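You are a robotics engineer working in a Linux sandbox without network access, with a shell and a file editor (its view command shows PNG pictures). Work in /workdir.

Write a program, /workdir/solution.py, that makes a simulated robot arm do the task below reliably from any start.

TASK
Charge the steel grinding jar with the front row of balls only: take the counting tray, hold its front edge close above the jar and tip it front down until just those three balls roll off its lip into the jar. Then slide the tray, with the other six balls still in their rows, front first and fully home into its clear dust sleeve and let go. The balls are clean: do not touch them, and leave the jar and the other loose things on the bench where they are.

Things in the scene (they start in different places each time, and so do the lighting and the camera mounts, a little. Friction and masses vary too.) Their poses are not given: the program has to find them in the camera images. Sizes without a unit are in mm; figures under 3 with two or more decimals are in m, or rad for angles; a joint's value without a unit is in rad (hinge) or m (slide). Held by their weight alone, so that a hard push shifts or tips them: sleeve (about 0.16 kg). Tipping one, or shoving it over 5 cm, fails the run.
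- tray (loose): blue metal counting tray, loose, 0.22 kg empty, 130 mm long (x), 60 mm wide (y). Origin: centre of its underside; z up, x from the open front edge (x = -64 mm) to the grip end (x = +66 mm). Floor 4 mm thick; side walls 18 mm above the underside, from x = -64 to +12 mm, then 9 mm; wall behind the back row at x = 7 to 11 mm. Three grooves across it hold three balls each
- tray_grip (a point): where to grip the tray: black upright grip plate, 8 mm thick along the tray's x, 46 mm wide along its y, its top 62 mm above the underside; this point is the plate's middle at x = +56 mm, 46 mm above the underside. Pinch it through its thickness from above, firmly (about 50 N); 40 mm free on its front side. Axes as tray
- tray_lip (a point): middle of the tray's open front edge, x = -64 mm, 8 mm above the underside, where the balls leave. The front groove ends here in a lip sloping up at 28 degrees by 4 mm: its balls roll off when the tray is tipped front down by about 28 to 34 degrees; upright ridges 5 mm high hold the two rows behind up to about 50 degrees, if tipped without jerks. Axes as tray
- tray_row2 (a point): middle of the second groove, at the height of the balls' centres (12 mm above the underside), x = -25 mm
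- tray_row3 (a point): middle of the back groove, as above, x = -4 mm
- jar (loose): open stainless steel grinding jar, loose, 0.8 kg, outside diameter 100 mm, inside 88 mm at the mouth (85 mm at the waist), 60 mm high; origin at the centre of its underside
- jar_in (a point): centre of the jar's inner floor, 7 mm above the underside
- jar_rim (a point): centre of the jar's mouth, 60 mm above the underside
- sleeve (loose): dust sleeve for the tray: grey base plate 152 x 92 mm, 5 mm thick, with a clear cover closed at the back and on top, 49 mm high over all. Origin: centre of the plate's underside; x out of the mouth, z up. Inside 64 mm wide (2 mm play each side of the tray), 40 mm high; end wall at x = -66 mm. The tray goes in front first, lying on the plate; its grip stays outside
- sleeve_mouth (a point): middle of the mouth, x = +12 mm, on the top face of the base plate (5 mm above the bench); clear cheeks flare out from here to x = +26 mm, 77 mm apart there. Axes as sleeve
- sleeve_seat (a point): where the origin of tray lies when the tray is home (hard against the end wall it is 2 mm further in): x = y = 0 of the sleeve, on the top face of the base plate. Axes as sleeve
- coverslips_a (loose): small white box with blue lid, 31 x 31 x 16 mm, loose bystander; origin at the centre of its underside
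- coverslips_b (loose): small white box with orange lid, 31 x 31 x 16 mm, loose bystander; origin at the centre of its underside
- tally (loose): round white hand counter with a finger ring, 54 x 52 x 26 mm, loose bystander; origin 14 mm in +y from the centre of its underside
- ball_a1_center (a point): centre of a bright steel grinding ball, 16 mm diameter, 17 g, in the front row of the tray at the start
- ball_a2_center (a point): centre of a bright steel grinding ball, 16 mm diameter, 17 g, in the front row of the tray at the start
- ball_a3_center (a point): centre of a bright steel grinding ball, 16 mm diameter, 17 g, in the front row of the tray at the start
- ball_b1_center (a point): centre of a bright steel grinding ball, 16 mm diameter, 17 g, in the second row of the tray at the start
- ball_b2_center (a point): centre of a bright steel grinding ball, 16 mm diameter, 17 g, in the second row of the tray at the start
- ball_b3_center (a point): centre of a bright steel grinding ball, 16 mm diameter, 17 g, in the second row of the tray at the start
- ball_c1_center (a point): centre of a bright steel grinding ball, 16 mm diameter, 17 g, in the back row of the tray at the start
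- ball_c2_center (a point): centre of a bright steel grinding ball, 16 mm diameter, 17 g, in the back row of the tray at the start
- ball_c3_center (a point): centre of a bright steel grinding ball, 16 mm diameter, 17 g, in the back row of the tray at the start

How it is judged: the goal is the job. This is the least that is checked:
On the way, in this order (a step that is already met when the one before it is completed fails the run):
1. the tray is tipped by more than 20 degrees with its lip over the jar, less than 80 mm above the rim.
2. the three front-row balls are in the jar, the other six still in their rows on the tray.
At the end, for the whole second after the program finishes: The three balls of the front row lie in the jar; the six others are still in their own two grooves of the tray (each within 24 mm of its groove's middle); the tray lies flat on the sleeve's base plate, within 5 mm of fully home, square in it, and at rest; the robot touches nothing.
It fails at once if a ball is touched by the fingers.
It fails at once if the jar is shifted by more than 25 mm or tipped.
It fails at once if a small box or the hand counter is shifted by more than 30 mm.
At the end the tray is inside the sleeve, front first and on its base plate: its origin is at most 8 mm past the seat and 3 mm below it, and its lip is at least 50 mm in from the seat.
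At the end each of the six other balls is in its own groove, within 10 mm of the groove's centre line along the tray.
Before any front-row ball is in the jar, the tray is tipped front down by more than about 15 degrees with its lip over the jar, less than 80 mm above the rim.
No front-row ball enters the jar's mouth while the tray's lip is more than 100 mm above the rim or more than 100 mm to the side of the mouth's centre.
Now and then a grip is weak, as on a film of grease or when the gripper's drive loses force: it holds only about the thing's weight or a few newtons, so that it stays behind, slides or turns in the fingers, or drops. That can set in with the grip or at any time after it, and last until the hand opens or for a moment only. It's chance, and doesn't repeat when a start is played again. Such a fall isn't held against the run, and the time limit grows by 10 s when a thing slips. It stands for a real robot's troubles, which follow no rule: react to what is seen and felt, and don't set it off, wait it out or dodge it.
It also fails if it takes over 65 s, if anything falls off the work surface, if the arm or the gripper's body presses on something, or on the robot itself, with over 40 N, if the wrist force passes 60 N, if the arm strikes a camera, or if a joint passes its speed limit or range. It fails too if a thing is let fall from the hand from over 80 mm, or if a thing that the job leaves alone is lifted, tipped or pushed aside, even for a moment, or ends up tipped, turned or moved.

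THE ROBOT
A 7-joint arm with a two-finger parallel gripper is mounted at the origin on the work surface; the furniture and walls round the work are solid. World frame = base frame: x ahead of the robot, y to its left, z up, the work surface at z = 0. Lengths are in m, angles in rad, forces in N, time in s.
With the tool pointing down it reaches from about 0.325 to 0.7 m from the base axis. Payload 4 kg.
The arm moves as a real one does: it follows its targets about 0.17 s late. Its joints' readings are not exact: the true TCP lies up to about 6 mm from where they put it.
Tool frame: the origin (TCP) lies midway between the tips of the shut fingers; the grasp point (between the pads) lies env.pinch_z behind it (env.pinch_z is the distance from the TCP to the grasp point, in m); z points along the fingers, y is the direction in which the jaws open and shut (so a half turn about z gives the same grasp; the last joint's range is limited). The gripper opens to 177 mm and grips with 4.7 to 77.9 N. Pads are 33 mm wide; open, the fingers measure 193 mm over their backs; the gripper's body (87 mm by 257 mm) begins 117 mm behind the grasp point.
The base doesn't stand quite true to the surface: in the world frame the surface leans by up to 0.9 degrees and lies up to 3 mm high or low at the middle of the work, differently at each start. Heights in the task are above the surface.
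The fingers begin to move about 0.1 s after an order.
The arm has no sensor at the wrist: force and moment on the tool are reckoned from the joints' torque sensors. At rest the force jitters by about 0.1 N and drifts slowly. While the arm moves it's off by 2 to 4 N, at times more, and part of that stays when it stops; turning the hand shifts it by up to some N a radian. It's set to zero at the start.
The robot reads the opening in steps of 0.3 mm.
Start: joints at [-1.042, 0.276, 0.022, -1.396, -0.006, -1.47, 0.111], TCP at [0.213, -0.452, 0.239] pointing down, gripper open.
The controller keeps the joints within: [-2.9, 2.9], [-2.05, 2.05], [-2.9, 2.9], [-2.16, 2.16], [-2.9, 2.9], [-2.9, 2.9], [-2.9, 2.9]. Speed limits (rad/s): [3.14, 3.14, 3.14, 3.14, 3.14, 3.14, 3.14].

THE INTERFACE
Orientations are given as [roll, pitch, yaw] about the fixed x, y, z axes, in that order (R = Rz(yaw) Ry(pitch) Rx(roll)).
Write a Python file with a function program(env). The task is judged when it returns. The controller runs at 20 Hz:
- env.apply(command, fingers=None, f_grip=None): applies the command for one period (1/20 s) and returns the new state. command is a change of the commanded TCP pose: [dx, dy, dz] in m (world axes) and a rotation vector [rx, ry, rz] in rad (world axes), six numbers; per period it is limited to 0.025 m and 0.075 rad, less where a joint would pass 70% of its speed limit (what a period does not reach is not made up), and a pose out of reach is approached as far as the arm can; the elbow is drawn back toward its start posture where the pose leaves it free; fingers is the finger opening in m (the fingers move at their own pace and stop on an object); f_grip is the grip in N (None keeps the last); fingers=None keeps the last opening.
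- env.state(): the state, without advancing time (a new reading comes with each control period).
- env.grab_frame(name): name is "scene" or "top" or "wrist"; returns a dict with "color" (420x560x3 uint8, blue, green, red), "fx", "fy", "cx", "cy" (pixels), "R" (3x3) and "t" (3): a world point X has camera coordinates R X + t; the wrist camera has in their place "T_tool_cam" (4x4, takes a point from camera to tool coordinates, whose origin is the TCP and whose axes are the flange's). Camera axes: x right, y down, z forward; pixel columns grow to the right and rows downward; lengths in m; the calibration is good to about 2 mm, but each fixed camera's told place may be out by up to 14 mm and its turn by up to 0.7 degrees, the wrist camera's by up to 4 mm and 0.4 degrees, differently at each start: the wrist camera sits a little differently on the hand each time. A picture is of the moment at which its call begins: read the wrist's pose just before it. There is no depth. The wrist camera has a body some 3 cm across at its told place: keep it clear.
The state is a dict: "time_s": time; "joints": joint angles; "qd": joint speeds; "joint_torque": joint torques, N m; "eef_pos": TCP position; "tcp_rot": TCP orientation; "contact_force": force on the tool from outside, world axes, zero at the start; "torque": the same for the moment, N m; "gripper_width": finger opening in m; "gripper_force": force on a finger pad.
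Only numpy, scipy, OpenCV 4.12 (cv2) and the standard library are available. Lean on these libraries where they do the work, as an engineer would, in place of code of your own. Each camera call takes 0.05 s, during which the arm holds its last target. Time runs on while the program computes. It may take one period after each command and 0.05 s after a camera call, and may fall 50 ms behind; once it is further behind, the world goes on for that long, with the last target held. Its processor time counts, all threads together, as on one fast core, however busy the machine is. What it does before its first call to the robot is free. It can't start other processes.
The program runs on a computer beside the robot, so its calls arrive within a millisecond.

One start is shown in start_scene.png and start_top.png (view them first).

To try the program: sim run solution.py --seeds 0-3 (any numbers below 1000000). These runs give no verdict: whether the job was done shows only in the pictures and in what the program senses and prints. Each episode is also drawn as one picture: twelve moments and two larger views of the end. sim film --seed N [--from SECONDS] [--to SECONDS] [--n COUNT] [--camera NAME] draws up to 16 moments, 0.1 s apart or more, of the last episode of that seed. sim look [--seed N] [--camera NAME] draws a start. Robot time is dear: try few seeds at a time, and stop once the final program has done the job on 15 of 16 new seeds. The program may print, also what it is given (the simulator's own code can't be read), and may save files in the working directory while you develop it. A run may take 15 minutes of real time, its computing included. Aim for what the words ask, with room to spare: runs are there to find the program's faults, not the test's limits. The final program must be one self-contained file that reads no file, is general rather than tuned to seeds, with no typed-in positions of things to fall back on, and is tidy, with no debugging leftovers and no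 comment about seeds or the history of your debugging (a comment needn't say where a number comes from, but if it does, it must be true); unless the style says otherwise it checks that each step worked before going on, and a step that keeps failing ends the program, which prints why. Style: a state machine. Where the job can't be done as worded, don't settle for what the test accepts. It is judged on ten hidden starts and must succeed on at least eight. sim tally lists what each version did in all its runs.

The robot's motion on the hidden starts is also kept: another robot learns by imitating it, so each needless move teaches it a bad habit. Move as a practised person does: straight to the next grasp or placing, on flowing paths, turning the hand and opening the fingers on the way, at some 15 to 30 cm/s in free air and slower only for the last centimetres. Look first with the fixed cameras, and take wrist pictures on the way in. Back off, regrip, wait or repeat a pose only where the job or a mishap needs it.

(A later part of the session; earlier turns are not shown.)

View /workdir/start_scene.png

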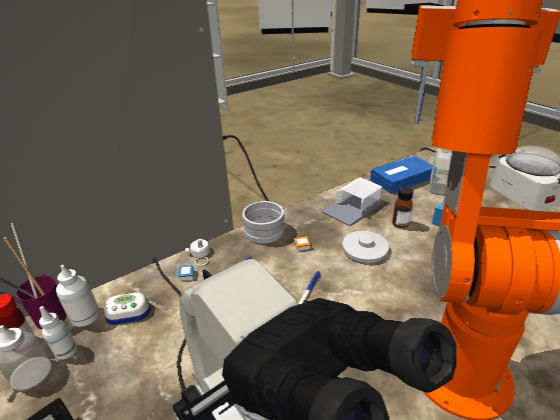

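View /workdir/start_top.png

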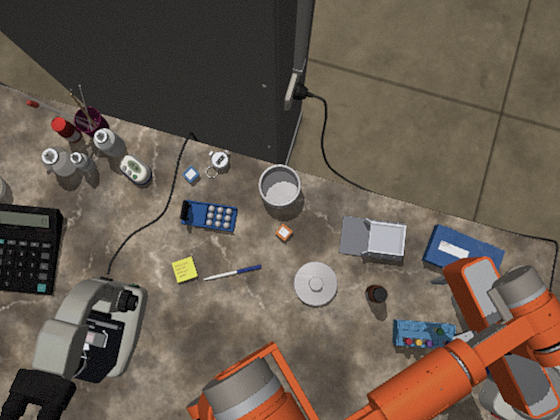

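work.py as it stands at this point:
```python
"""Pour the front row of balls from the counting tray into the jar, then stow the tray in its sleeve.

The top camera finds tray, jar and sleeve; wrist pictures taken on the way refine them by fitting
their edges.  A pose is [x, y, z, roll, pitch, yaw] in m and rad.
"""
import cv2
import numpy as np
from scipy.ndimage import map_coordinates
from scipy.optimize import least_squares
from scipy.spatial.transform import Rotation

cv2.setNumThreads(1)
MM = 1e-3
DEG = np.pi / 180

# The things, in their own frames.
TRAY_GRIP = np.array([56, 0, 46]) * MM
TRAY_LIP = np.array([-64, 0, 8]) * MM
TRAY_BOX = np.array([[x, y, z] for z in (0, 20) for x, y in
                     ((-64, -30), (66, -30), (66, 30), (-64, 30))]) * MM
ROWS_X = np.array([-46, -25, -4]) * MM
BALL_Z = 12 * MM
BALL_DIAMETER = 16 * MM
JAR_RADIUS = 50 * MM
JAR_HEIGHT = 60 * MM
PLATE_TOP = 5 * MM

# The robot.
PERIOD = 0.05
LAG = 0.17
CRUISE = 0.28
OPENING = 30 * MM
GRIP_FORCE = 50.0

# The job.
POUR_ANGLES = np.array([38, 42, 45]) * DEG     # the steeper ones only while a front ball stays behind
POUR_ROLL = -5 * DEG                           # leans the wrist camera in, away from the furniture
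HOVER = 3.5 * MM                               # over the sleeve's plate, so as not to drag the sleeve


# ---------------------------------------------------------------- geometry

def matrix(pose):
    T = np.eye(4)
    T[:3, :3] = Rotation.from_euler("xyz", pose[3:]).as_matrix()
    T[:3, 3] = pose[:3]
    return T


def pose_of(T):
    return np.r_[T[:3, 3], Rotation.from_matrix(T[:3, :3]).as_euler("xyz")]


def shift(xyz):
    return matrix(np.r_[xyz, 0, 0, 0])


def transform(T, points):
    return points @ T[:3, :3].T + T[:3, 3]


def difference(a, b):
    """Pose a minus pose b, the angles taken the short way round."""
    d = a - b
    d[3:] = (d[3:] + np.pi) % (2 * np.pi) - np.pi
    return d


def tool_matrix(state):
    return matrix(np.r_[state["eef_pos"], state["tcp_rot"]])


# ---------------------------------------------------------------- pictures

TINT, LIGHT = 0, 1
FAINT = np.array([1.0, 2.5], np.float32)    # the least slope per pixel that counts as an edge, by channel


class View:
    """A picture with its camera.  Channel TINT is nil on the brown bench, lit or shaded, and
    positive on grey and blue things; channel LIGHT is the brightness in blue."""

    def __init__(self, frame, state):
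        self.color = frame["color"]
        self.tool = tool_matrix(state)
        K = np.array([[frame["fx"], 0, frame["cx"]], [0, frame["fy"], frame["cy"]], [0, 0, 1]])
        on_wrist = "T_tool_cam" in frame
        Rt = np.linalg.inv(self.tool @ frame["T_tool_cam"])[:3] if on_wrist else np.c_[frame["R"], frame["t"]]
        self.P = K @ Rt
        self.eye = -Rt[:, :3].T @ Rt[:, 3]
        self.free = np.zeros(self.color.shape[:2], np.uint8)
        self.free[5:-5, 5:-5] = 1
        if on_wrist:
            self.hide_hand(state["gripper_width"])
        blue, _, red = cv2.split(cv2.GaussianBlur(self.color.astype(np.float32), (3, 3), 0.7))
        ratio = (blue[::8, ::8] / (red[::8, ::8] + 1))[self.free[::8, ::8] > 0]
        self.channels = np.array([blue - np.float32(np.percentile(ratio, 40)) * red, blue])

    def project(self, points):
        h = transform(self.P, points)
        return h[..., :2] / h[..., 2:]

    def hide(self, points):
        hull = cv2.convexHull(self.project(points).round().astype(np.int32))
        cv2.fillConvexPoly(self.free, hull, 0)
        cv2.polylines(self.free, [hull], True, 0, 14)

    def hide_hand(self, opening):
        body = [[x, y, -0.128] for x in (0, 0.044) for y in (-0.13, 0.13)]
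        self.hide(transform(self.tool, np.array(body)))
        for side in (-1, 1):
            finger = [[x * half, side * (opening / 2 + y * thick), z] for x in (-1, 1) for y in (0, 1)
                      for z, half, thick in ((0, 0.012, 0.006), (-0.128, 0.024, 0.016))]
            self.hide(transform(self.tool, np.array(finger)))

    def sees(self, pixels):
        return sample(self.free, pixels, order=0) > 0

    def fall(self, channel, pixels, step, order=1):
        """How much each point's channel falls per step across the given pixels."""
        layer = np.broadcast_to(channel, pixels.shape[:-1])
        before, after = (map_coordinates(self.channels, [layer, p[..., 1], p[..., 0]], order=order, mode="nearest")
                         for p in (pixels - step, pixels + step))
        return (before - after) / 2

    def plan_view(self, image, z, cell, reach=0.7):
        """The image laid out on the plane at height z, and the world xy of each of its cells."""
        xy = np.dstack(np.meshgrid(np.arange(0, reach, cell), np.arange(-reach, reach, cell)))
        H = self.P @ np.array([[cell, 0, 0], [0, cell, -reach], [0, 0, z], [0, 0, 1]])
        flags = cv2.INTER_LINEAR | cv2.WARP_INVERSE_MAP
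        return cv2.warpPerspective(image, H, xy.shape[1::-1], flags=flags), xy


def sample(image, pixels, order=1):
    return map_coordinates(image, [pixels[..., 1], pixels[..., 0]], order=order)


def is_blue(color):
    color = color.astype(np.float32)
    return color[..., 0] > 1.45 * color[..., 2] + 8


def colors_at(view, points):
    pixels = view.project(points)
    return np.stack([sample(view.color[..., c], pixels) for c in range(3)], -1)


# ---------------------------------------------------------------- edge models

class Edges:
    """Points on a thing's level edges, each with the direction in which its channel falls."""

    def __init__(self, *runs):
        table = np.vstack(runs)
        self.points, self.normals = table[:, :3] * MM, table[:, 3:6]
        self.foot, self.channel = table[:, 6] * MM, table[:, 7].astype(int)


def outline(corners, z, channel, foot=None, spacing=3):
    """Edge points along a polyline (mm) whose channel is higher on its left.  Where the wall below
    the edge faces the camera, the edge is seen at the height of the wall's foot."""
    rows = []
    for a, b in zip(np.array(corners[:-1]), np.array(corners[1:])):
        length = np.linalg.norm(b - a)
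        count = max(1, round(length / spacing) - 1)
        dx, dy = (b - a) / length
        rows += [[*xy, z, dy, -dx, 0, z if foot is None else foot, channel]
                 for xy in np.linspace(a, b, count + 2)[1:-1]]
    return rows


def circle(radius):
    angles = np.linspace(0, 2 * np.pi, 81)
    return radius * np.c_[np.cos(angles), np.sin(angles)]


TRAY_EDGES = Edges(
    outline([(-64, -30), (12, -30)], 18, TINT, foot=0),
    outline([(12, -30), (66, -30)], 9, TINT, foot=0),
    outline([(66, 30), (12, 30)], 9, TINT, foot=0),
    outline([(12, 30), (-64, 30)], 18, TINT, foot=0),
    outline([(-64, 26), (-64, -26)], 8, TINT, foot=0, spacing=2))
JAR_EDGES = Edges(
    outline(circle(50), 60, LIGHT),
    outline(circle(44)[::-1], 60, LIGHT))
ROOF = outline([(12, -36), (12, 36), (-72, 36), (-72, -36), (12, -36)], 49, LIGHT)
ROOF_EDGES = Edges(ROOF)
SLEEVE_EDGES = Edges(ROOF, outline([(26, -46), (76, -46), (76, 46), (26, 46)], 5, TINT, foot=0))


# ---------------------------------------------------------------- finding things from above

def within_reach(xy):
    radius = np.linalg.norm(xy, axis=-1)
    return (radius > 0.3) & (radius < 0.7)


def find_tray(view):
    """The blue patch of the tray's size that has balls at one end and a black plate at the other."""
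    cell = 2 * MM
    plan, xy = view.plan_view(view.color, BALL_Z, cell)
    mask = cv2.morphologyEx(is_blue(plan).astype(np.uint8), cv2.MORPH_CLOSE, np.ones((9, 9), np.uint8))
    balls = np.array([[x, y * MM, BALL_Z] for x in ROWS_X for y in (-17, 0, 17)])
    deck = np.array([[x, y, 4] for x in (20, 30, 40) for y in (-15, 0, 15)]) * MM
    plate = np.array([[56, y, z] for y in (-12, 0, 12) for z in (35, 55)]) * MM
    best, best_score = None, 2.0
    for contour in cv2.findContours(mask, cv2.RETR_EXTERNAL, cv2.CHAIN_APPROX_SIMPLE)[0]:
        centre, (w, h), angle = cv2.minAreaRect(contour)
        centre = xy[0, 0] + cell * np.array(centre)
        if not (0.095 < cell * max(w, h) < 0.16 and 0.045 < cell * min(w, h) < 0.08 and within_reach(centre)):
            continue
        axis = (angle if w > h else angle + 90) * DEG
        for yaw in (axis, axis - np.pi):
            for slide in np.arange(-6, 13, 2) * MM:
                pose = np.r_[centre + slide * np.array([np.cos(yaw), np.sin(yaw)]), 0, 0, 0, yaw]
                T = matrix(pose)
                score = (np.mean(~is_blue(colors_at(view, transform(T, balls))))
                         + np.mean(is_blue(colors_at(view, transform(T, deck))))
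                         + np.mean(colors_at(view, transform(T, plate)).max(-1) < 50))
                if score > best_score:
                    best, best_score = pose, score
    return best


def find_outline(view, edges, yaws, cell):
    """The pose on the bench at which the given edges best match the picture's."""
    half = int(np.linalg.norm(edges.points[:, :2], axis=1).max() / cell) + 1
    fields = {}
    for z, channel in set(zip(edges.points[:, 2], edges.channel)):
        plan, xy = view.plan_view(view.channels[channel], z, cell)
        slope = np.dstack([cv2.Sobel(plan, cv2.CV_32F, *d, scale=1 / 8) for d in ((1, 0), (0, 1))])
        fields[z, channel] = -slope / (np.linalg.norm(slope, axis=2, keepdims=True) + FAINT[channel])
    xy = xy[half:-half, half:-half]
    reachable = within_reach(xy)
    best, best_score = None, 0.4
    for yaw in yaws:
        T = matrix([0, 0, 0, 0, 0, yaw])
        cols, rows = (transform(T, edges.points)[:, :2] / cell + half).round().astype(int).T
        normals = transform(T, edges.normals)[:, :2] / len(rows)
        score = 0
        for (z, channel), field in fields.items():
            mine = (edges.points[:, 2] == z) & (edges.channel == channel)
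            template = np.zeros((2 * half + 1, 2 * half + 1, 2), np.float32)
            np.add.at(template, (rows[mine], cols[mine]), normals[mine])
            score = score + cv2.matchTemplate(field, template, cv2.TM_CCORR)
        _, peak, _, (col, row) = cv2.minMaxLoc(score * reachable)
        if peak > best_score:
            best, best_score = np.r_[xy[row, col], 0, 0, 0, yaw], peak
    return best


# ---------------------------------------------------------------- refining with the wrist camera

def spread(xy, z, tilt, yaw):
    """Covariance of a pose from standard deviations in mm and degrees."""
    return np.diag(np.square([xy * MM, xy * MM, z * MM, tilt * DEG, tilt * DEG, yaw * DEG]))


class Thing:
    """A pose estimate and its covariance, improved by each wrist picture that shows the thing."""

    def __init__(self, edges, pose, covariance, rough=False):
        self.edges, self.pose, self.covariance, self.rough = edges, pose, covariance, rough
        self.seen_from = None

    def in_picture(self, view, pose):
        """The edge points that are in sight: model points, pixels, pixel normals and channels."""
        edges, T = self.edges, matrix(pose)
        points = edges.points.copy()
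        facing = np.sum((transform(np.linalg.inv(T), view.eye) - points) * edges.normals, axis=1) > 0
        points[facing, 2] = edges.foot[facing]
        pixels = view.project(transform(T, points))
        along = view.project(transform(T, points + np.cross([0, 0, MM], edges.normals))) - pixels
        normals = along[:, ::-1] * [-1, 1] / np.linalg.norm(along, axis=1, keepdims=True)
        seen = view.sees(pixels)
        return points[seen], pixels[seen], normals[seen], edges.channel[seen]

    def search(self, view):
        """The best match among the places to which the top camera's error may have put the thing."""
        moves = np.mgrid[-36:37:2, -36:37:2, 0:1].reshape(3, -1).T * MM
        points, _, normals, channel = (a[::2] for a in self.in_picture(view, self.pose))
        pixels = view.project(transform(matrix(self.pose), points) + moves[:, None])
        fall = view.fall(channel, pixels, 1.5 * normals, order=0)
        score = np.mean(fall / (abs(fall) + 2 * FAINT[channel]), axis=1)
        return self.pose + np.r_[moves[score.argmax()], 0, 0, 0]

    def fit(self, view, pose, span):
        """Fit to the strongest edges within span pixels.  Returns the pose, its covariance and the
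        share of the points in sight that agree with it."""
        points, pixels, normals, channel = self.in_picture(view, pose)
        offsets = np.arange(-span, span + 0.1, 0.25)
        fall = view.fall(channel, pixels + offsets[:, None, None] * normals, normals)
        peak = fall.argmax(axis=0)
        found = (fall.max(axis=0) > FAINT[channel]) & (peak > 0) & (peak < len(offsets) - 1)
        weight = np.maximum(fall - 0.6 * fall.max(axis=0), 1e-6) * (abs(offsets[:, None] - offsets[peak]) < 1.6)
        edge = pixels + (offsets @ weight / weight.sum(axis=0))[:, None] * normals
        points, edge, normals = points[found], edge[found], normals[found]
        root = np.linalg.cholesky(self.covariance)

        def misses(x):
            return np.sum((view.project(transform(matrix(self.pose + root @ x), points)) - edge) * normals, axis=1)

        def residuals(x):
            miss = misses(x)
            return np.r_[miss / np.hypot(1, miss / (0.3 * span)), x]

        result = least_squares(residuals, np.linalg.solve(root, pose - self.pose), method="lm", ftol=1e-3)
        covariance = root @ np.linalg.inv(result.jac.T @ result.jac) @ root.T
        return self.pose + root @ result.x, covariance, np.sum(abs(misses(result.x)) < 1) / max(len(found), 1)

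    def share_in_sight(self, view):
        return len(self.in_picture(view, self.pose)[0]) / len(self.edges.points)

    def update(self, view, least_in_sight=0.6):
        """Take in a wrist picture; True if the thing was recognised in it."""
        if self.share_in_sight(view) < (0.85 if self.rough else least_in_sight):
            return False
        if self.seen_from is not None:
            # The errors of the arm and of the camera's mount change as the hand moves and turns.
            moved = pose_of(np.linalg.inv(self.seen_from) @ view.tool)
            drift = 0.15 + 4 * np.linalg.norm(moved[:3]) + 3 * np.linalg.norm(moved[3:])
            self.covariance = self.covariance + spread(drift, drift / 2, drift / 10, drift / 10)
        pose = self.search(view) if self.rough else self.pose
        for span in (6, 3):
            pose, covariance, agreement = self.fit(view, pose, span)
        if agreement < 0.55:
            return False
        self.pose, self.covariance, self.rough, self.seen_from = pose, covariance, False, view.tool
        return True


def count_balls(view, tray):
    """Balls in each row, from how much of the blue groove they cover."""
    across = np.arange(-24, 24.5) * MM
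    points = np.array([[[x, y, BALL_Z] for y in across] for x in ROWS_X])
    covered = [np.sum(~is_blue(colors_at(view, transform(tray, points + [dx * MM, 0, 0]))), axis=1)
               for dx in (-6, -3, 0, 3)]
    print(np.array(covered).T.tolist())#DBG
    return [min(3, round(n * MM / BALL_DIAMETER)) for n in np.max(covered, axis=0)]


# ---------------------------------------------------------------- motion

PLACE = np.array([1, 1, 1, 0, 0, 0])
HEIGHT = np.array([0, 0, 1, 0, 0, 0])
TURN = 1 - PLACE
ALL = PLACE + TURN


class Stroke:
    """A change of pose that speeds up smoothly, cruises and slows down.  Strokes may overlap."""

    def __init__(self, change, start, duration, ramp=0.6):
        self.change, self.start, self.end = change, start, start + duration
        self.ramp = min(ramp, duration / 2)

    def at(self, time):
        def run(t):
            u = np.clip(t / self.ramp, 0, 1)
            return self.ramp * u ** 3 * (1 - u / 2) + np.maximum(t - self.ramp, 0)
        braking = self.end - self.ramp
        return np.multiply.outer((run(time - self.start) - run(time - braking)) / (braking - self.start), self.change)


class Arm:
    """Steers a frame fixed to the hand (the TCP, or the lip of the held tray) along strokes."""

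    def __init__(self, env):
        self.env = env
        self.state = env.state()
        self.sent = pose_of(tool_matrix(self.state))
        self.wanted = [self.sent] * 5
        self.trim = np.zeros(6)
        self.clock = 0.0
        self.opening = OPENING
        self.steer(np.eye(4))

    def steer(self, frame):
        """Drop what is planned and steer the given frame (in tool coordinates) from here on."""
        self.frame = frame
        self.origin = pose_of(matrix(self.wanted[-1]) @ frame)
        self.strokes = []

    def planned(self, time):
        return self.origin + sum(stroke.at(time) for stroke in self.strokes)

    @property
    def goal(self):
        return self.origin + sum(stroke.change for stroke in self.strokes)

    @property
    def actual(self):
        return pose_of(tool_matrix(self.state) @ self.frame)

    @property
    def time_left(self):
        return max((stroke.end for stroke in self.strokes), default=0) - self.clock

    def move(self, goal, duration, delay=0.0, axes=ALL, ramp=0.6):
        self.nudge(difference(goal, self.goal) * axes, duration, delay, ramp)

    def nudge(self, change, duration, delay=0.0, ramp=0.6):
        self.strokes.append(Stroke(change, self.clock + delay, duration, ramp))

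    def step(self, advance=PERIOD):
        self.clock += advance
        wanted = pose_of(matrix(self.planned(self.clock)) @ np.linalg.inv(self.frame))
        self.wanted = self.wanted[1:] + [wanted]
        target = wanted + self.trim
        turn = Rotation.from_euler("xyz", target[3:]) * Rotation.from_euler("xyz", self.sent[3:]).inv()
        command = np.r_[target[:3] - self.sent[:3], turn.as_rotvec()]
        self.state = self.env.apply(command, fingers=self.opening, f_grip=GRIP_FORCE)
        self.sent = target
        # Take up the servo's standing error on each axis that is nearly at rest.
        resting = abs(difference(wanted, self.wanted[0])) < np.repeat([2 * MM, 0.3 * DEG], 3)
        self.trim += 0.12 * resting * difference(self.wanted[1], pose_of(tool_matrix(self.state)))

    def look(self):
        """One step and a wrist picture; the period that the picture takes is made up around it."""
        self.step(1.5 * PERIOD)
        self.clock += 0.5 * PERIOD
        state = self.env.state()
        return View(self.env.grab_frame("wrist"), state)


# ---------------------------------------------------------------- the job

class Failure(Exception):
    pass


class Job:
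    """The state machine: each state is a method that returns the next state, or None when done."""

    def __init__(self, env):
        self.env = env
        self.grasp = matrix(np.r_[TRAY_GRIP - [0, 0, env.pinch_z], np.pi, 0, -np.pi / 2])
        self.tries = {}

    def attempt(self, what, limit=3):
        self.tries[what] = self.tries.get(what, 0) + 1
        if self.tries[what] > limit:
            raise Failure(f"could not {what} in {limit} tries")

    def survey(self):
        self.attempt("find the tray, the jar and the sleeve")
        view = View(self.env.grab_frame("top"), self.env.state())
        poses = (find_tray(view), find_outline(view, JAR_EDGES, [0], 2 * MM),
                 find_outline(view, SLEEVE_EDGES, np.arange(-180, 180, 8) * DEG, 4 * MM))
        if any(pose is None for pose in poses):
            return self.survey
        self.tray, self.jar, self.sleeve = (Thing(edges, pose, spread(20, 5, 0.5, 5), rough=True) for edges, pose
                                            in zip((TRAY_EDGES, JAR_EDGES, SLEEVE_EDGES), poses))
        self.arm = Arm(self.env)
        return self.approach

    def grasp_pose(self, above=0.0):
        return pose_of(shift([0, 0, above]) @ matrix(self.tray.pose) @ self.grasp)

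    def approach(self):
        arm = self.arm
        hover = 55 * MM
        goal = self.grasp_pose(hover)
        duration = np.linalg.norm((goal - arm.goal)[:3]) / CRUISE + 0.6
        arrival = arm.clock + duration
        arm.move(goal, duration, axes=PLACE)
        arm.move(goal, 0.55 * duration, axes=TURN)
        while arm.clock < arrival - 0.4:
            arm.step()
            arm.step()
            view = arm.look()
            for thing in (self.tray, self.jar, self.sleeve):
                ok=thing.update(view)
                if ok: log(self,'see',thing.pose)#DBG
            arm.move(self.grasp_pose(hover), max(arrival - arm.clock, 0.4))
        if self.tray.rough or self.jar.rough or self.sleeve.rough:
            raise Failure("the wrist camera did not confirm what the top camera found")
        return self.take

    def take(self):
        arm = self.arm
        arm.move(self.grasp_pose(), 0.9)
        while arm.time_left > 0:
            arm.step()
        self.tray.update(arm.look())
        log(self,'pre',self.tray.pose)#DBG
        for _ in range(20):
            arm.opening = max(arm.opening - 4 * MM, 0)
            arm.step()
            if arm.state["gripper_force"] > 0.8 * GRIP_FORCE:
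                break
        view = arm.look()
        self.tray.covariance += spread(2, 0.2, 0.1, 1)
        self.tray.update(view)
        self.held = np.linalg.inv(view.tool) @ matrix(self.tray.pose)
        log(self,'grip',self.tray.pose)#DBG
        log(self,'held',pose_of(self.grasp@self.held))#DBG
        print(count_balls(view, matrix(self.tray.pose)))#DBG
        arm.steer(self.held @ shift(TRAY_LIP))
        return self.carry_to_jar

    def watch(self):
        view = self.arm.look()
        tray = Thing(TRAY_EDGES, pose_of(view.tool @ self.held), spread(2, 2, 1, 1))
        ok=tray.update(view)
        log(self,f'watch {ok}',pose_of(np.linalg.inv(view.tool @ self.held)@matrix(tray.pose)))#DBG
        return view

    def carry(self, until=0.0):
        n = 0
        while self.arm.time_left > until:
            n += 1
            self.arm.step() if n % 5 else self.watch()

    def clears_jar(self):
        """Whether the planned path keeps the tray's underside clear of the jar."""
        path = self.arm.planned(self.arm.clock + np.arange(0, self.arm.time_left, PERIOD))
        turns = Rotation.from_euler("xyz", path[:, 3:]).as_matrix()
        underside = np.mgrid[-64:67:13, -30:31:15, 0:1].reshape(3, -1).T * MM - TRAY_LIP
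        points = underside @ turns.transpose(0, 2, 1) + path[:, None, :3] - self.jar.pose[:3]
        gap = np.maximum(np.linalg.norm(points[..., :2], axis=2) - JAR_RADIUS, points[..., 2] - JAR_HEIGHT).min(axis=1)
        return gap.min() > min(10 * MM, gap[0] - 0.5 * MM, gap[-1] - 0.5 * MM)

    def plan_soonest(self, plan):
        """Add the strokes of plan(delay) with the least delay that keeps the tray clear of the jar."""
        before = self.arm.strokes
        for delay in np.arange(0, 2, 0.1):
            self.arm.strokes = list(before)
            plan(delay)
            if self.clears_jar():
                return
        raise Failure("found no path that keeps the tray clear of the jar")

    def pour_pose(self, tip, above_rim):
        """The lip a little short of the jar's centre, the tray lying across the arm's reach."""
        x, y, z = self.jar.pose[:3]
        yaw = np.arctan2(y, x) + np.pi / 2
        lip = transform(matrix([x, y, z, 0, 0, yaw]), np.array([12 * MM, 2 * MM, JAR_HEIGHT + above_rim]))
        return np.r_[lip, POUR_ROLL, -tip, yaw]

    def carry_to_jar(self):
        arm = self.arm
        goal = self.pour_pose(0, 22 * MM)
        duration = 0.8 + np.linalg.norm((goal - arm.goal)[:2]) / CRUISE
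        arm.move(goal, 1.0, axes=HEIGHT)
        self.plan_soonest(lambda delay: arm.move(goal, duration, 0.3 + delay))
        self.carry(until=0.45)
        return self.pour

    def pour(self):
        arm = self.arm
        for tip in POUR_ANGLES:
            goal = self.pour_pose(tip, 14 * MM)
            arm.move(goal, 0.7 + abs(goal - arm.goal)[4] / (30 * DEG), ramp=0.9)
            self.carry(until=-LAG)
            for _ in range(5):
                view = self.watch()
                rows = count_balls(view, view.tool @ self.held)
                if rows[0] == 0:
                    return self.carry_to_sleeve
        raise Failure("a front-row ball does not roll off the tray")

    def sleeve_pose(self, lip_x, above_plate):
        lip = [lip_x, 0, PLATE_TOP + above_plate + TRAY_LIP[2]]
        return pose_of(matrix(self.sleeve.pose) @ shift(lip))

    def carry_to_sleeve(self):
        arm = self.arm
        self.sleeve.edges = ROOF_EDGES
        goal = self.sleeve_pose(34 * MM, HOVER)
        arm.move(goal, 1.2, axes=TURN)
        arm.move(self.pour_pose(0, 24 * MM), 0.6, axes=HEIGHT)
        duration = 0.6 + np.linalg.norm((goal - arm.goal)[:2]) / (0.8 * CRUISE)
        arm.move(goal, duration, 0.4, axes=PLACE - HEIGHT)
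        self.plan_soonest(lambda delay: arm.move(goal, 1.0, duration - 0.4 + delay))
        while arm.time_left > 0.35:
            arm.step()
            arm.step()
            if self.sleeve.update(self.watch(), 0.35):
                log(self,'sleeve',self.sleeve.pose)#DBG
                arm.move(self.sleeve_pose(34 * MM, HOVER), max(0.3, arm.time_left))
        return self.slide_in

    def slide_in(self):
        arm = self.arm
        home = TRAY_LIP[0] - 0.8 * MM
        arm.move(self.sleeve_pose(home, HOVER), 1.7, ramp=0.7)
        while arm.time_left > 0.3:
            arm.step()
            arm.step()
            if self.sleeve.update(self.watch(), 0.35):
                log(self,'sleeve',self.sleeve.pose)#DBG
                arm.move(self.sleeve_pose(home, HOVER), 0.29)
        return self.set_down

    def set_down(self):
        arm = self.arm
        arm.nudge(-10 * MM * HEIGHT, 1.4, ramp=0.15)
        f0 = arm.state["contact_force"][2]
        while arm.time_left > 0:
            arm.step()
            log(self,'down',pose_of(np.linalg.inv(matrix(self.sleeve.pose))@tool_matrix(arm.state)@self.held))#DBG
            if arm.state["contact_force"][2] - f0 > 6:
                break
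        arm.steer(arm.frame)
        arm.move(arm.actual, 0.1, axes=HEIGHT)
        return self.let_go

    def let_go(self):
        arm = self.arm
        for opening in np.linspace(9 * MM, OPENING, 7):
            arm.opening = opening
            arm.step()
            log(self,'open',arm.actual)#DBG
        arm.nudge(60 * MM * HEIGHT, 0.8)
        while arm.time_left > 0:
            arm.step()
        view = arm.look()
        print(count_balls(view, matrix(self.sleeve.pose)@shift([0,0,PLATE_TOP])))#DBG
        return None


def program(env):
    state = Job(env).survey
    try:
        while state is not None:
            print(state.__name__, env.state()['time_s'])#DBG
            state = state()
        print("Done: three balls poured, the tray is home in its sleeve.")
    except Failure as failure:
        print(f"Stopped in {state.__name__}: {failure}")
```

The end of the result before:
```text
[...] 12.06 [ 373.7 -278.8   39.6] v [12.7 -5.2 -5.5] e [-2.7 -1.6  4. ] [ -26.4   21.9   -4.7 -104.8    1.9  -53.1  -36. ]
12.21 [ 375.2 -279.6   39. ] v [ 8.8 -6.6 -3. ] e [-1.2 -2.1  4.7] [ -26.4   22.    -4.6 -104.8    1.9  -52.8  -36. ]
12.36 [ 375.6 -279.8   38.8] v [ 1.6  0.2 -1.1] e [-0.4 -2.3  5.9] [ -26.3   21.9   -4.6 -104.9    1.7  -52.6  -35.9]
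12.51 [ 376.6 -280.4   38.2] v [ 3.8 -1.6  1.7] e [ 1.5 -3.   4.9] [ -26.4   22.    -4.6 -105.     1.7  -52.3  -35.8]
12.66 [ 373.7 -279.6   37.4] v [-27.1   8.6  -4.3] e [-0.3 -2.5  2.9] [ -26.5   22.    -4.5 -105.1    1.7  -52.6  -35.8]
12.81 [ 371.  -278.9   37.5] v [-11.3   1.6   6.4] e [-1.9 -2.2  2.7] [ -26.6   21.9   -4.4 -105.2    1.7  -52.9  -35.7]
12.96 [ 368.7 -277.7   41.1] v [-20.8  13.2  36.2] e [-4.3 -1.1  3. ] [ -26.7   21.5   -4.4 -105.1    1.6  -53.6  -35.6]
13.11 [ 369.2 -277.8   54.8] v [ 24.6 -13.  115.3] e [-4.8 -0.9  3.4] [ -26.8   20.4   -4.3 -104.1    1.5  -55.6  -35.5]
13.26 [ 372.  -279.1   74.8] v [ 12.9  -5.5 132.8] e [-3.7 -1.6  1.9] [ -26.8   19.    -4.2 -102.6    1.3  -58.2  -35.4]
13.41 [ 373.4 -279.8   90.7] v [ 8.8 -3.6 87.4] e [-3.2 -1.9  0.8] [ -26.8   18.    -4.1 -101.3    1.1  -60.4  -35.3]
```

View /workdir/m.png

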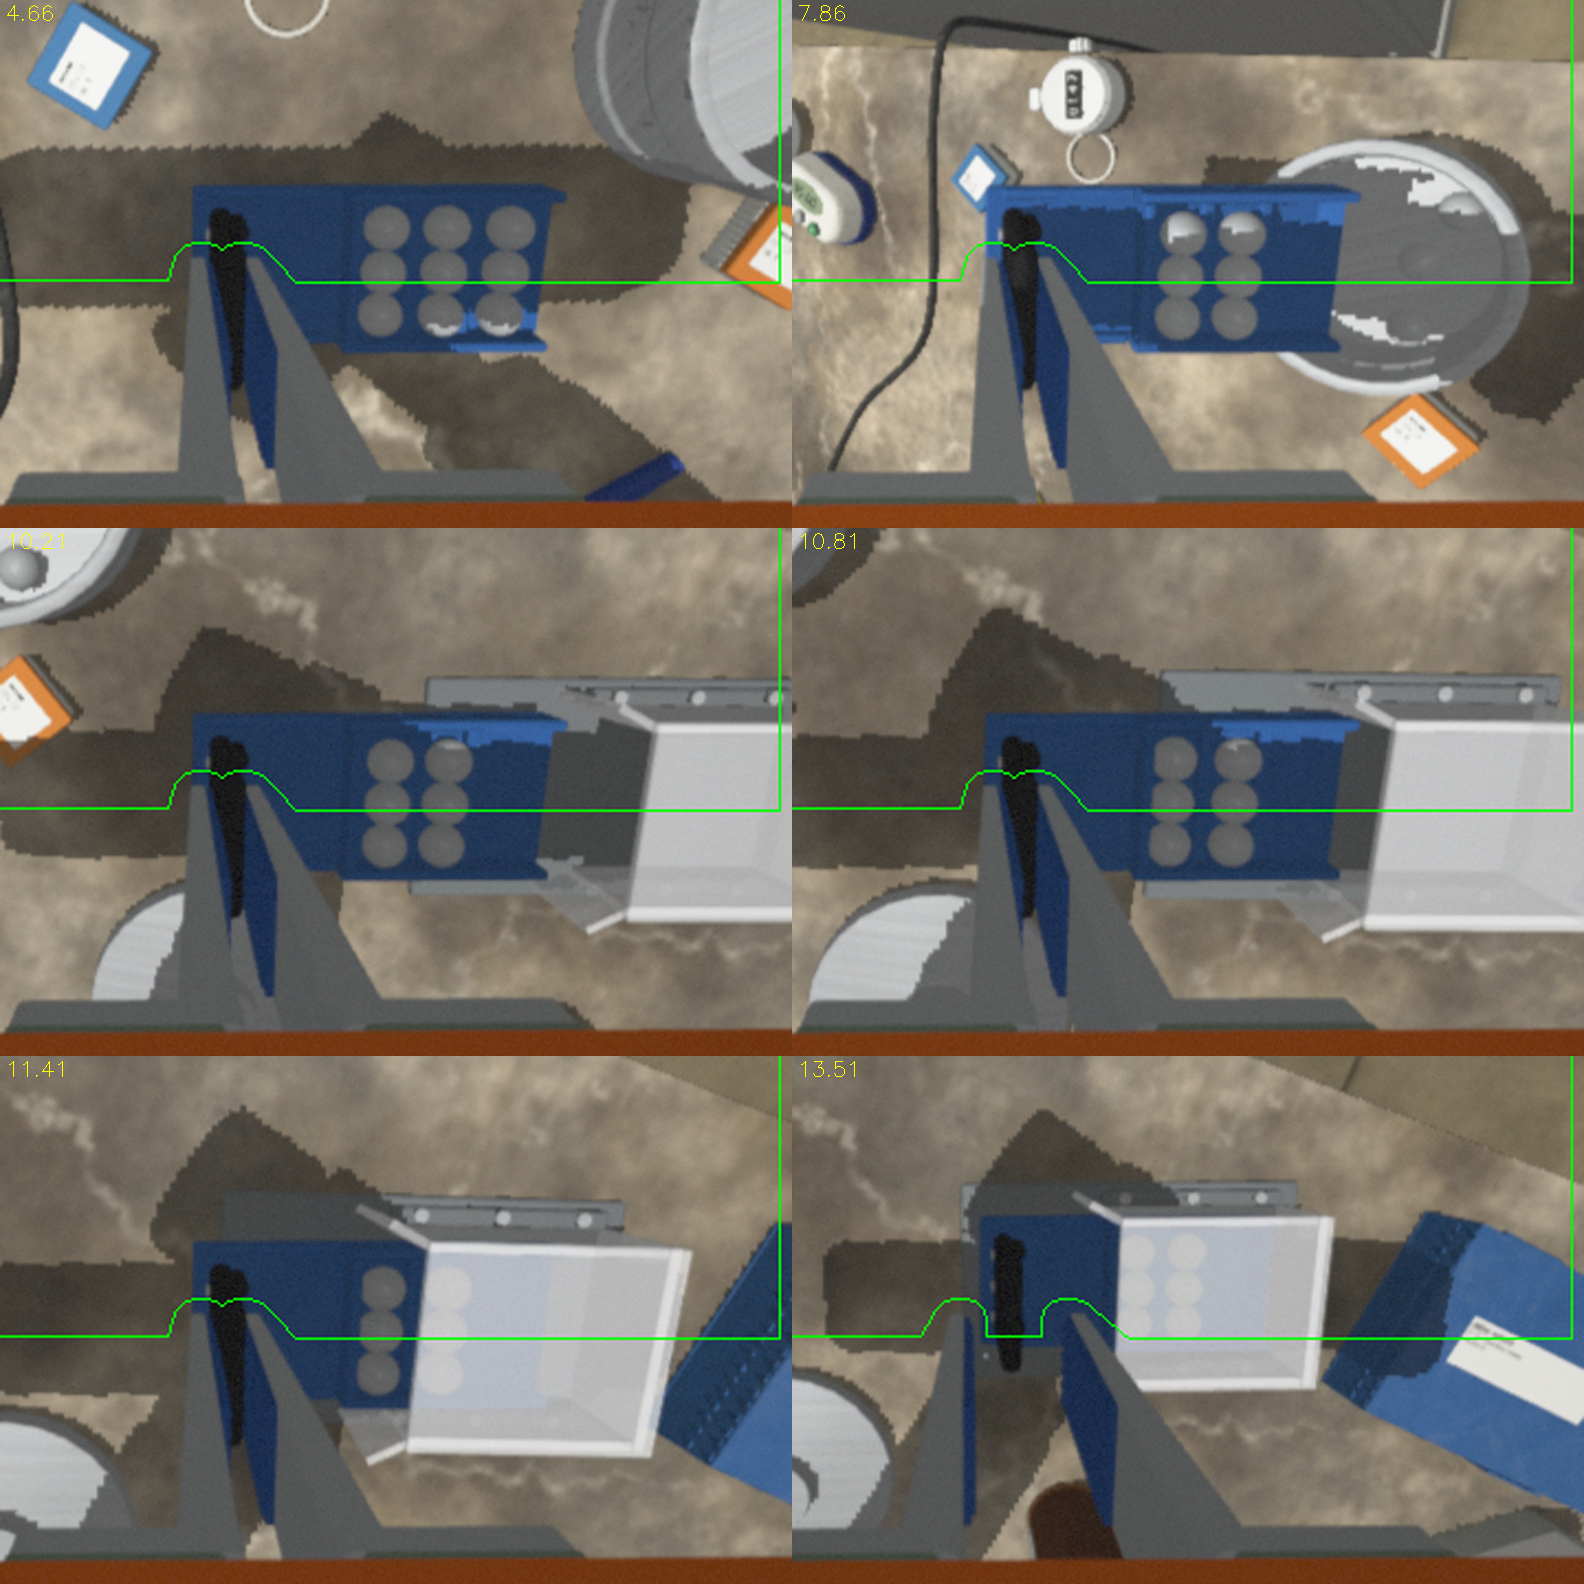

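```bash
cd /workdir; python3 - <<'E'
s=open('work.py').read()
def rep(a,b):
    global s
    assert a in s,a
    s=s.replace(a,b)
rep("for x in (0, 0.044) for y in (-0.13, 0.13)]","for x in (-0.03, 0.014) for y in (-0.13, 0.13)]")
rep("((0, 0.012, 0.006), (-0.128, 0.024, 0.016))","((0, 0.012, 0.006), (-0.128, 0.016, 0.014))")
rep("    outline([(66, 30), (12, 30)], 9","    outline([(66, -30), (66, 30)], 4, TINT, foot=0),\n    outline([(66, 30), (12, 30)], 9")
rep("self.sent = pose_of(tool_matrix(self.state))\n        self.wanted = [self.sent] * 5\n        self.trim = np.zeros(6)\n","self.sent = np.r_[START_TARGET, np.pi, 0, self.state[\"tcp_rot\"][2]]\n")
rep("matrix(self.wanted[-1])","matrix(self.sent)")
rep("""        wanted = pose_of(matrix(self.planned(self.clock)) @ np.linalg.inv(self.frame))
        self.wanted = self.wanted[1:] + [wanted]
        target = wanted + self.trim
""","""        target = pose_of(matrix(self.planned(self.clock)) @ np.linalg.inv(self.frame))
""")
a=s.index("        # Take up the servo");b=s.index("\n    def look")
s=s[:a]+s[b:]
rep("PERIOD = 0.05\n","START_TARGET = (0.213, -0.452, 0.239)          # the commanded TCP at the start; the arm sags below it\nPERIOD = 0.05\n")
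rep("                if ok: log(self,'see',thing.pose)#DBG\n","")
rep("        return self.take\n","        for t in (self.tray,self.jar,self.sleeve): log(self,'see',t.pose)#DBG\n        return self.take\n")
rep("log(self,'sleeve',self.sleeve.pose)#DBG","log(self,'sleeve',self.sleeve.pose);log(self,'  lip',pose_of(np.linalg.inv(matrix(self.sleeve.pose))@matrix(arm.actual)))#DBG")
rep("- f0 > 6","- f0 > 3")
rep("            log(self,'open',arm.actual)#DBG\n","")
open('work.py','w').write(s)
E
cat work.py hook.py > dev.py; sim run dev.py --seeds 1-2
```

```text
seed 1: ran (12.69 s, 0.44 s of it while the program computed)
  peaks (forces smoothed over 0.04 s; joint_speed as a share of its limit): {'wrist_N': 5.74, 'joint_speed': 0.32}
  printed:
    survey 0.0
    approach 0.4917
      3.04 see [430.5 103.9  -3.2   0.1   0.6 107.6] F [2.  6.8 0.2] g 0.0 29.9
      3.04 see [464.5 -45.7  -1.3   0.    0.4   1. ] F [2.  6.8 0.2] g 0.0 29.9
      3.04 see [ 407.2 -360.2   -2.2    0.2    1.1   83. ] F [2.  6.8 0.2] g 0.0 29.9
    take 3.0917
      4.09 pre [429.6 103.4  -3.    0.    0.4 107.7] F [ 1.5  8.4 -1.5] g 0.0 29.9
      4.64 grip [429.6 103.4  -3.    0.    0.4 107.7] F [ 0.8  6.7 -1.4] g 49.9 7.9
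      4.64 held [  1.1 -10.8   0.8   0.   -0.2  12. ] F [ 0.8  6.7 -1.4] g 49.9 7.9
    [[40, 41, 40, 38], [25, 41, 40, 41], [24, 36, 40, 40]]
    [3, 3, 2]
    carry_to_jar 4.6917
      4.94 watch False [ 0.  0.  0. -0.  0.  0.] F [ 1.6  6.7 -6. ] g 49.9 7.9
      5.24 watch False [-0. -0.  0. -0.  0.  0.] F [ 1.6  8.5 -5.2] g 49.9 7.9
      5.54 watch False [0. 0. 0. 0. 0. 0.] F [ 2.6  6.7 -4.1] g 49.9 7.9
    pour 5.6917
      5.94 watch False [-0.  0.  0.  0.  0. -0.] F [ 0.8  4.9 -3.8] g 49.9 7.9
      6.24 watch False [ 0.  0.  0. -0.  0.  0.] F [-0.1  5.3 -5. ] g 49.9 7.9
      6.54 watch False [ 0.  0.  0. -0.  0. -0.] F [ 2.2  4.1 -5.4] g 49.9 7.9
      6.84 watch False [-0. -0. -0.  0.  0.  0.] F [ 2.3  4.9 -5.9] g 49.9 7.9
      7.14 watch False [ 0.  0.  0.  0.  0. -0.] F [ 1.8  1.1 -4.9] g 49.9 7.9
      7.44 watch False [ 0. -0.  0.  0.  0.  0.] F [-0.   0.8 -5.3] g 49.9 7.9
      7.74 watch False [ 0.  0.  0. -0.  0. -0.] F [ 1.3  0.6 -4.2] g 50.1 7.9
      7.89 watch False [ 0. -0.  0.  0. -0. -0.] F [ 2.1  0.7 -3.9] g 50.0 7.9
    [[14, 13, 12, 12], [37, 43, 44, 42], [32, 42, 43, 42]]
      7.99 watch False [ 0.  0.  0. -0.  0.  0.] F [ 2.2  0.9 -3.5] g 50.0 7.9
    [[14, 13, 13, 12], [38, 43, 43, 42], [32, 42, 43, 42]]
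      8.09 watch False [ 0.  0.  0.  0.  0. -0.] F [ 1.8  0.3 -3.5] g 50.0 7.9
    [[14, 13, 12, 11], [37, 42, 44, 42], [32, 43, 43, 43]]
      8.19 watch False [ 0. -0. -0. -0.  0. -0.] F [ 2.   1.  -3.6] g 50.0 7.9
    [[14, 13, 13, 12], [39, 41, 43, 42], [32, 42, 44, 43]]
      8.29 watch False [ 0.  0.  0. -0.  0. -0.] F [ 1.6  0.9 -3.3] g 50.0 7.9
    [[14, 13, 13, 11], [39, 42, 43, 41], [32, 43, 43, 42]]
      8.59 watch False [-0.  0. -0. -0.  0.  0.] F [ 1.6  0.9 -3.5] g 50.0 7.9
      8.89 watch False [0. 0. 0. 0. 0. 0.] F [ 1.3  1.3 -3.4] g 50.0 7.9
      9.19 watch False [ 0.  0.  0. -0.  0. -0.] F [ 1.3 -0.3 -3.5] g 50.0 7.9
      9.44 watch False [ 0. -0. -0. -0.  0. -0.] F [ 1.   0.4 -4.5] g 50.0 7.9
    [[14, 13, 12, 11], [38, 42, 44, 41], [32, 42, 43, 42]]
      9.54 watch False [-0.  0.  0.  0.  0.  0.] F [ 1.3  0.7 -4.5] g 50.0 7.9
    [[14, 13, 12, 11], [38, 42, 44, 41], [33, 42, 43, 42]]
      9.64 watch False [-0.  0.  0.  0.  0. -0.] F [ 1.4  0.5 -4.3] g 50.0 7.9
    [[14, 13, 13, 11], [38, 41, 44, 42], [32, 42, 44, 43]]
      9.74 watch False [ 0. -0. -0. -0.  0. -0.] F [ 1.4  0.6 -3.8] g 50.0 7.9
    [[14, 13, 12, 11], [38, 42, 43, 42], [33, 42, 44, 42]]
      9.84 watch False [0. 0. 0. 0. 0. 0.] F [ 1.   0.7 -4.1] g 50.0 7.9
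    [[14, 12, 12, 12], [39, 42, 43, 42], [32, 43, 45, 42]]
      10.14 watch False [ 0. -0.  0. -0.  0. -0.] F [ 1.2  0.6 -4.1] g 50.0 7.9
      10.44 watch False [ 0.  0. -0. -0.  0.  0.] F [ 2.   0.9 -4.3] g 50.0 7.9
      10.74 watch False [ 0.  0. -0.  0.  0. -0.] F [ 1.9 -1.  -5. ] g 50.0 7.9
      10.94 watch False [-0.  0. -0.  0.  0.  0.] F [ 3.2  0.8 -5.2] g 50.0 7.9
    [[14, 13, 12, 11], [38, 42, 43, 42], [32, 43, 44, 43]]
      11.04 watch False [ 0.  0. -0.  0.  0.  0.] F [ 3.3  0.8 -5.5] g 50.0 7.9
    [[14, 13, 13, 11], [38, 41, 43, 42], [32, 43, 43, 43]]
      11.14 watch False [ 0.  0. -0.  0.  0. -0.] F [ 3.4  0.9 -5.7] g 50.0 7.9
    [[14, 13, 12, 11], [38, 42, 44, 41], [32, 43, 43, 42]]
      11.24 watch False [-0.  0.  0. -0.  0.  0.] F [ 3.1  0.7 -5.8] g 50.0 7.9
    [[14, 12, 12, 11], [38, 43, 43, 43], [32, 43, 44, 42]]
      11.34 watch False [ 0. -0. -0. -0.  0. -0.] F [ 3.1  0.4 -5.7] g 50.0 7.9
    [[14, 12, 12, 11], [39, 41, 43, 42], [32, 43, 44, 42]]
    Stopped in pour: a front-row ball does not roll off the tray
    d/r0.44950.pk
seed 2: ran (15.35 s, 0.4 s of it while the program computed)
  peaks (forces smoothed over 0.04 s; joint_speed as a share of its limit): {'wrist_N': 5.31, 'joint_speed': 0.41}
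  printed:
    survey 0.0
    approach 0.45
      3.00 see [412.5  53.1  -6.4   0.2   0.1  73. ] F [ 0.7 -0.2 -0.8] g 0.0 29.9
      3.00 see [501.  -42.8  -1.7  -0.1   0.1   0.9] F [ 0.7 -0.2 -0.8] g 0.0 29.9
      3.00 see [ 379.2 -331.6   -5.5   -0.2    0.9   92. ] F [ 0.7 -0.2 -0.8] g 0.0 29.9
    take 3.05
      4.05 pre [412.1  53.   -5.7   0.3   0.2  73. ] F [ 1.5 -0.2  2.2] g 0.0 29.9
      4.60 grip [411.3  49.   -4.8   0.3   0.4  72.9] F [1.8 1.1 2.4] g 49.9 7.9
      4.60 held [-4.1 -0.7  2.4  0.1  0.3 -0.1] F [1.8 1.1 2.4] g 49.9 7.9
    [[41, 48, 49, 48], [37, 47, 49, 49], [34, 45, 49, 49]]
    [3, 3, 3]
    carry_to_jar 4.65
      4.90 watch True [ 0.8 -0.4  1.5 -0.3 -0.   0.1] F [ 2.5  0.9 -0.9] g 49.9 7.9
      5.20 watch True [ 0.6 -0.4  1.3 -0.3 -0.1  0.1] F [ 0.9  0.7 -3.4] g 49.9 7.9
      5.50 watch True [ 0.7 -0.4  1.4 -0.4 -0.1  0.1] F [-1.8  0.8 -2.8] g 49.9 7.9
      5.80 watch True [ 0.6 -0.3  1.4 -0.2 -0.3  0.1] F [-1.   0.6 -2. ] g 49.9 7.9
    pour 5.85
      6.10 watch True [-0.5  0.6 -1.  -0.4  0.1  0. ] F [-0.2  3.  -3.7] g 49.9 7.9
      6.40 watch True [-0.2  0.4 -0.4 -0.5  0.1  0.1] F [ 1.1  0.8 -4.4] g 49.9 7.9
      6.70 watch True [ 0.3 -0.1  0.8 -0.3  0.2  0.4] F [ 0.6  0.7 -4.9] g 49.9 7.9
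      7.00 watch True [0.1 0.1 0.6 0.1 0.4 0.5] F [ 0.   1.2 -3.4] g 49.9 7.9
      7.30 watch True [0.2 0.  0.9 0.1 0.3 0.4] F [-2.1  0.9 -3. ] g 49.9 7.9
      7.60 watch True [ 0.2  0.   0.9 -0.2  0.2  0.3] F [-1.1  0.8 -3.2] g 49.9 7.9
      7.90 watch True [ 0.3 -0.1  1.4 -0.3  0.   0.2] F [-1.2  0.1 -4.4] g 50.0 7.9
      8.05 watch True [ 0.3 -0.1  1.4 -0.4 -0.   0.2] F [-0.3 -0.1 -3.6] g 50.0 7.9
    [[0, 0, 0, 0], [42, 46, 47, 47], [40, 46, 47, 47]]
    carry_to_sleeve 8.1
      8.25 watch True [ 0.3 -0.2  1.5 -0.3 -0.   0.1] F [-1.1  0.1 -3.2] g 50.0 7.9
      8.45 watch True [ 0.2 -0.1  1.3 -0.4 -0.1  0.2] F [ 1.6  0.8 -3.8] g 50.0 7.9
      8.65 watch True [ 0.2 -0.   1.2 -0.4  0.   0.3] F [ 0.3 -3.7 -2. ] g 50.0 7.9
      8.85 watch True [ 0.3 -0.   0.9 -0.5  0.2  0.3] F [ 1.5  2.2 -0.4] g 50.0 7.9
      9.05 watch True [-0.5  0.5 -0.4 -0.4  0.   0.1] F [ 0.9  2.7 -3. ] g 50.0 7.9
      9.25 watch True [-0.7  0.8 -0.8 -0.3  0.1 -0.1] F [ 0.8  2.1 -5. ] g 50.0 7.9
      9.45 watch True [-0.7  0.8 -0.6 -0.5 -0.1  0.1] F [-0.5  1.  -2.4] g 50.0 7.9
      9.65 watch True [-0.7  0.7 -0.5 -0.5 -0.   0. ] F [ 0.8  1.4 -1.5] g 50.0 7.9
      9.85 watch True [-0.5  0.5 -0.3 -0.4 -0.1  0. ] F [-0.2  2.8 -3.5] g 50.0 7.9
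      10.05 watch True [-0.5  0.6 -0.4 -0.3  0.  -0. ] F [ 0.3  1.5 -1.9] g 50.0 7.9
      10.05 sleeve [ 379.2 -333.7   -4.6   -0.1    0.9   91.9] F [ 0.3  1.5 -1.9] g 50.0 7.9
      10.05   lip [ 81.6 -23.5  76.1  -0.3  -1.3  -0.4] F [ 0.3  1.5 -1.9] g 50.0 7.9
      10.25 watch True [-0.1  0.3  0.3 -0.3  0.1  0.2] F [-0.5 -1.  -3.9] g 50.0 7.9
      10.25 sleeve [ 379.7 -333.2   -4.3   -0.1    0.9   92. ] F [-0.5 -1.  -3.9] g 50.0 7.9
      10.25   lip [51.2 -7.8 53.1 -0.4 -1.2 -0.6] F [-0.5 -1.  -3.9] g 50.0 7.9
    slide_in 10.3
      10.45 watch True [ 0.   0.4  0.2 -0.2  0.3  0. ] F [ 0.6  0.4 -4.1] g 50.0 7.9
      10.45 sleeve [ 379.9 -333.    -4.2   -0.1    0.9   92. ] F [ 0.6  0.4 -4.1] g 50.0 7.9
      10.45   lip [37.9 -0.9 28.7 -0.4 -1.3 -0.6] F [ 0.6  0.4 -4.1] g 50.0 7.9
      10.65 watch True [ 0.   0.2  0.5 -0.3  0.   0.1] F [ 0.1  0.8 -3.8] g 50.0 7.9
      10.65 sleeve [ 380.  -333.    -4.    -0.1    0.9   92. ] F [ 0.1  0.8 -3.8] g 50.0 7.9
      10.65   lip [33.4  0.7 16.  -0.3 -1.2 -0.5] F [ 0.1  0.8 -3.8] g 50.0 7.9
      10.85 watch True [-0.1  0.3  0.3 -0.3 -0.1  0. ] F [-0.3  0.7 -4.2] g 50.0 7.9
      10.85 sleeve [ 380.1 -333.    -3.7   -0.1    0.9   92. ] F [-0.3  0.7 -4.2] g 50.0 7.9
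      10.85   lip [26.7  2.4 12.  -0.1 -1.3 -0.3] F [-0.3  0.7 -4.2] g 50.0 7.9
      11.05 watch True [-0.1  0.3  0.4 -0.3 -0.1  0.1] F [ 0.4  0.9 -3.9] g 50.0 7.9
      11.05 sleeve [ 380.1 -332.9   -3.5   -0.1    0.8   92. ] F [ 0.4  0.9 -3.9] g 50.0 7.9
      11.05   lip [10.2  1.  12.6 -0.2 -1.2 -0.5] F [ 0.4  0.9 -3.9] g 50.0 7.9
      11.25 watch True [ 3.2  1.1 -1.7  0.6 -0.6 -0.4] F [-0.3  2.4 -2.9] g 50.0 7.9
      11.25 sleeve [ 380.3 -332.8   -3.5   -0.2    0.8   92.1] F [-0.3  2.4 -2.9] g 50.0 7.9
      11.25   lip [-9.3  1.5 13.  -0.1 -1.1 -0.6] F [-0.3  2.4 -2.9] g 50.0 7.9
      11.45 watch True [-0.4  0.5 -0.3 -0.4  0.1  0.1] F [-1.4  0.5 -2.9] g 50.0 7.9
      11.45 sleeve [ 380.2 -332.6   -3.7   -0.1    0.5   92. ] F [-1.4  0.5 -2.9] g 50.0 7.9
      11.45   lip [-29.4   1.7  13.5  -0.2  -0.9  -0.6] F [-1.4  0.5 -2.9] g 50.0 7.9
      11.65 watch True [ 2.4 -1.   3.8 -0.8  1.1  1.1] F [-0.5  1.  -3.9] g 50.0 7.9
      11.65 sleeve [ 380.3 -332.4   -3.7   -0.1    0.4   92. ] F [-0.5  1.  -3.9] g 50.0 7.9
      11.65   lip [-48.9   3.2  14.   -0.3  -0.8  -0.7] F [-0.5  1.  -3.9] g 50.0 7.9
    set_down 11.7
      11.75 down [ 8.2  2.1  6.9 -0.3 -0.9 -0.8] F [ 1.1  0.7 -3.3] g 50.0 7.9
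      11.80 down [ 5.6  2.   6.9 -0.2 -0.9 -0.7] F [ 0.8  0.9 -2.3] g 50.0 7.9
      11.85 down [ 3.8  1.8  6.7 -0.2 -1.  -0.7] F [ 1.4  1.1 -2.8] g 50.0 7.9
      11.90 down [ 2.3  1.4  6.6 -0.2 -1.1 -0.7] F [ 1.1  0.9 -2.4] g 50.0 7.9
      11.95 down [ 1.2  1.3  6.4 -0.2 -1.1 -0.6] F [ 1.2  0.8 -2.1] g 50.0 7.9
      12.00 down [ 0.5  1.1  6.1 -0.2 -1.1 -0.6] F [ 1.5  0.8 -2.2] g 50.0 7.9
      12.05 down [ 0.1  0.9  5.7 -0.2 -1.2 -0.6] F [ 1.7  0.7 -2.3] g 50.0 7.9
      12.10 down [-0.1  0.9  5.4 -0.2 -1.2 -0.6] F [ 1.6  0.7 -2.5] g 50.0 7.9
      12.15 down [ 0.1  0.9  5.  -0.2 -1.2 -0.6] F [ 1.3  1.1 -2.5] g 50.0 7.9
      12.20 down [ 0.3  0.8  4.6 -0.2 -1.3 -0.5] F [ 1.2  0.7 -2.6] g 50.0 7.9
      12.25 down [ 0.8  0.4  4.3 -0.2 -1.3 -0.5] F [ 1.4  0.7 -2.7] g 50.0 7.9
      12.30 down [ 1.2 -0.3  4.1 -0.2 -1.3 -0.4] F [ 1.2  0.8 -2.5] g 50.0 7.9
      12.35 down [ 1.2 -0.8  3.8 -0.2 -1.3 -0.6] F [ 1.5  0.5 -2.2] g 50.0 7.9
      12.40 down [ 0.8 -0.9  3.6 -0.3 -1.3 -0.7] F [ 1.1  0.4 -2.3] g 50.0 7.9
      12.45 down [ 0.3 -1.3  3.4 -0.3 -1.3 -0.7] F [ 1.1  0.5 -2.5] g 50.0 7.9
      12.50 down [-0.2 -1.4  3.1 -0.4 -1.2 -0.7] F [ 1.5  0.1 -2.7] g 50.0 7.9
      12.55 down [-0.5 -1.4  2.7 -0.4 -1.2 -0.6] F [ 1.7  0.1 -2.7] g 50.0 7.9
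      12.60 down [-0.5 -1.   2.1 -0.3 -1.2 -0.6] F [ 1.4  0.  -3. ] g 50.0 7.9
      12.65 down [-0.5 -0.6  1.6 -0.3 -1.2 -0.6] F [ 1.1 -0.  -2.6] g 50.0 7.9
      12.70 down [-0.5 -0.3  1.  -0.3 -1.2 -0.6] F [ 1.2 -0.5 -2.1] g 50.0 7.9
      12.75 down [-0.5 -0.1  0.5 -0.3 -1.2 -0.6] F [ 1.4  0.2 -1.9] g 50.0 7.9
      12.80 down [-0.6 -0.1  0.2 -0.3 -1.2 -0.6] F [ 1.3  0.6 -0.3] g 50.0 7.9
    let_go 12.8
    [[49, 49, 49, 49], [49, 49, 49, 49], [49, 49, 49, 49]]
    [3, 3, 3]
    Done: three balls poured, the tray is home in its sleeve.
    d/r0.47988.pk
seed 1 drawn, picture: /workdir/pics/film_7_1.png
seed 2 drawn, picture: /workdir/pics/film_7_2.png
2 run
```

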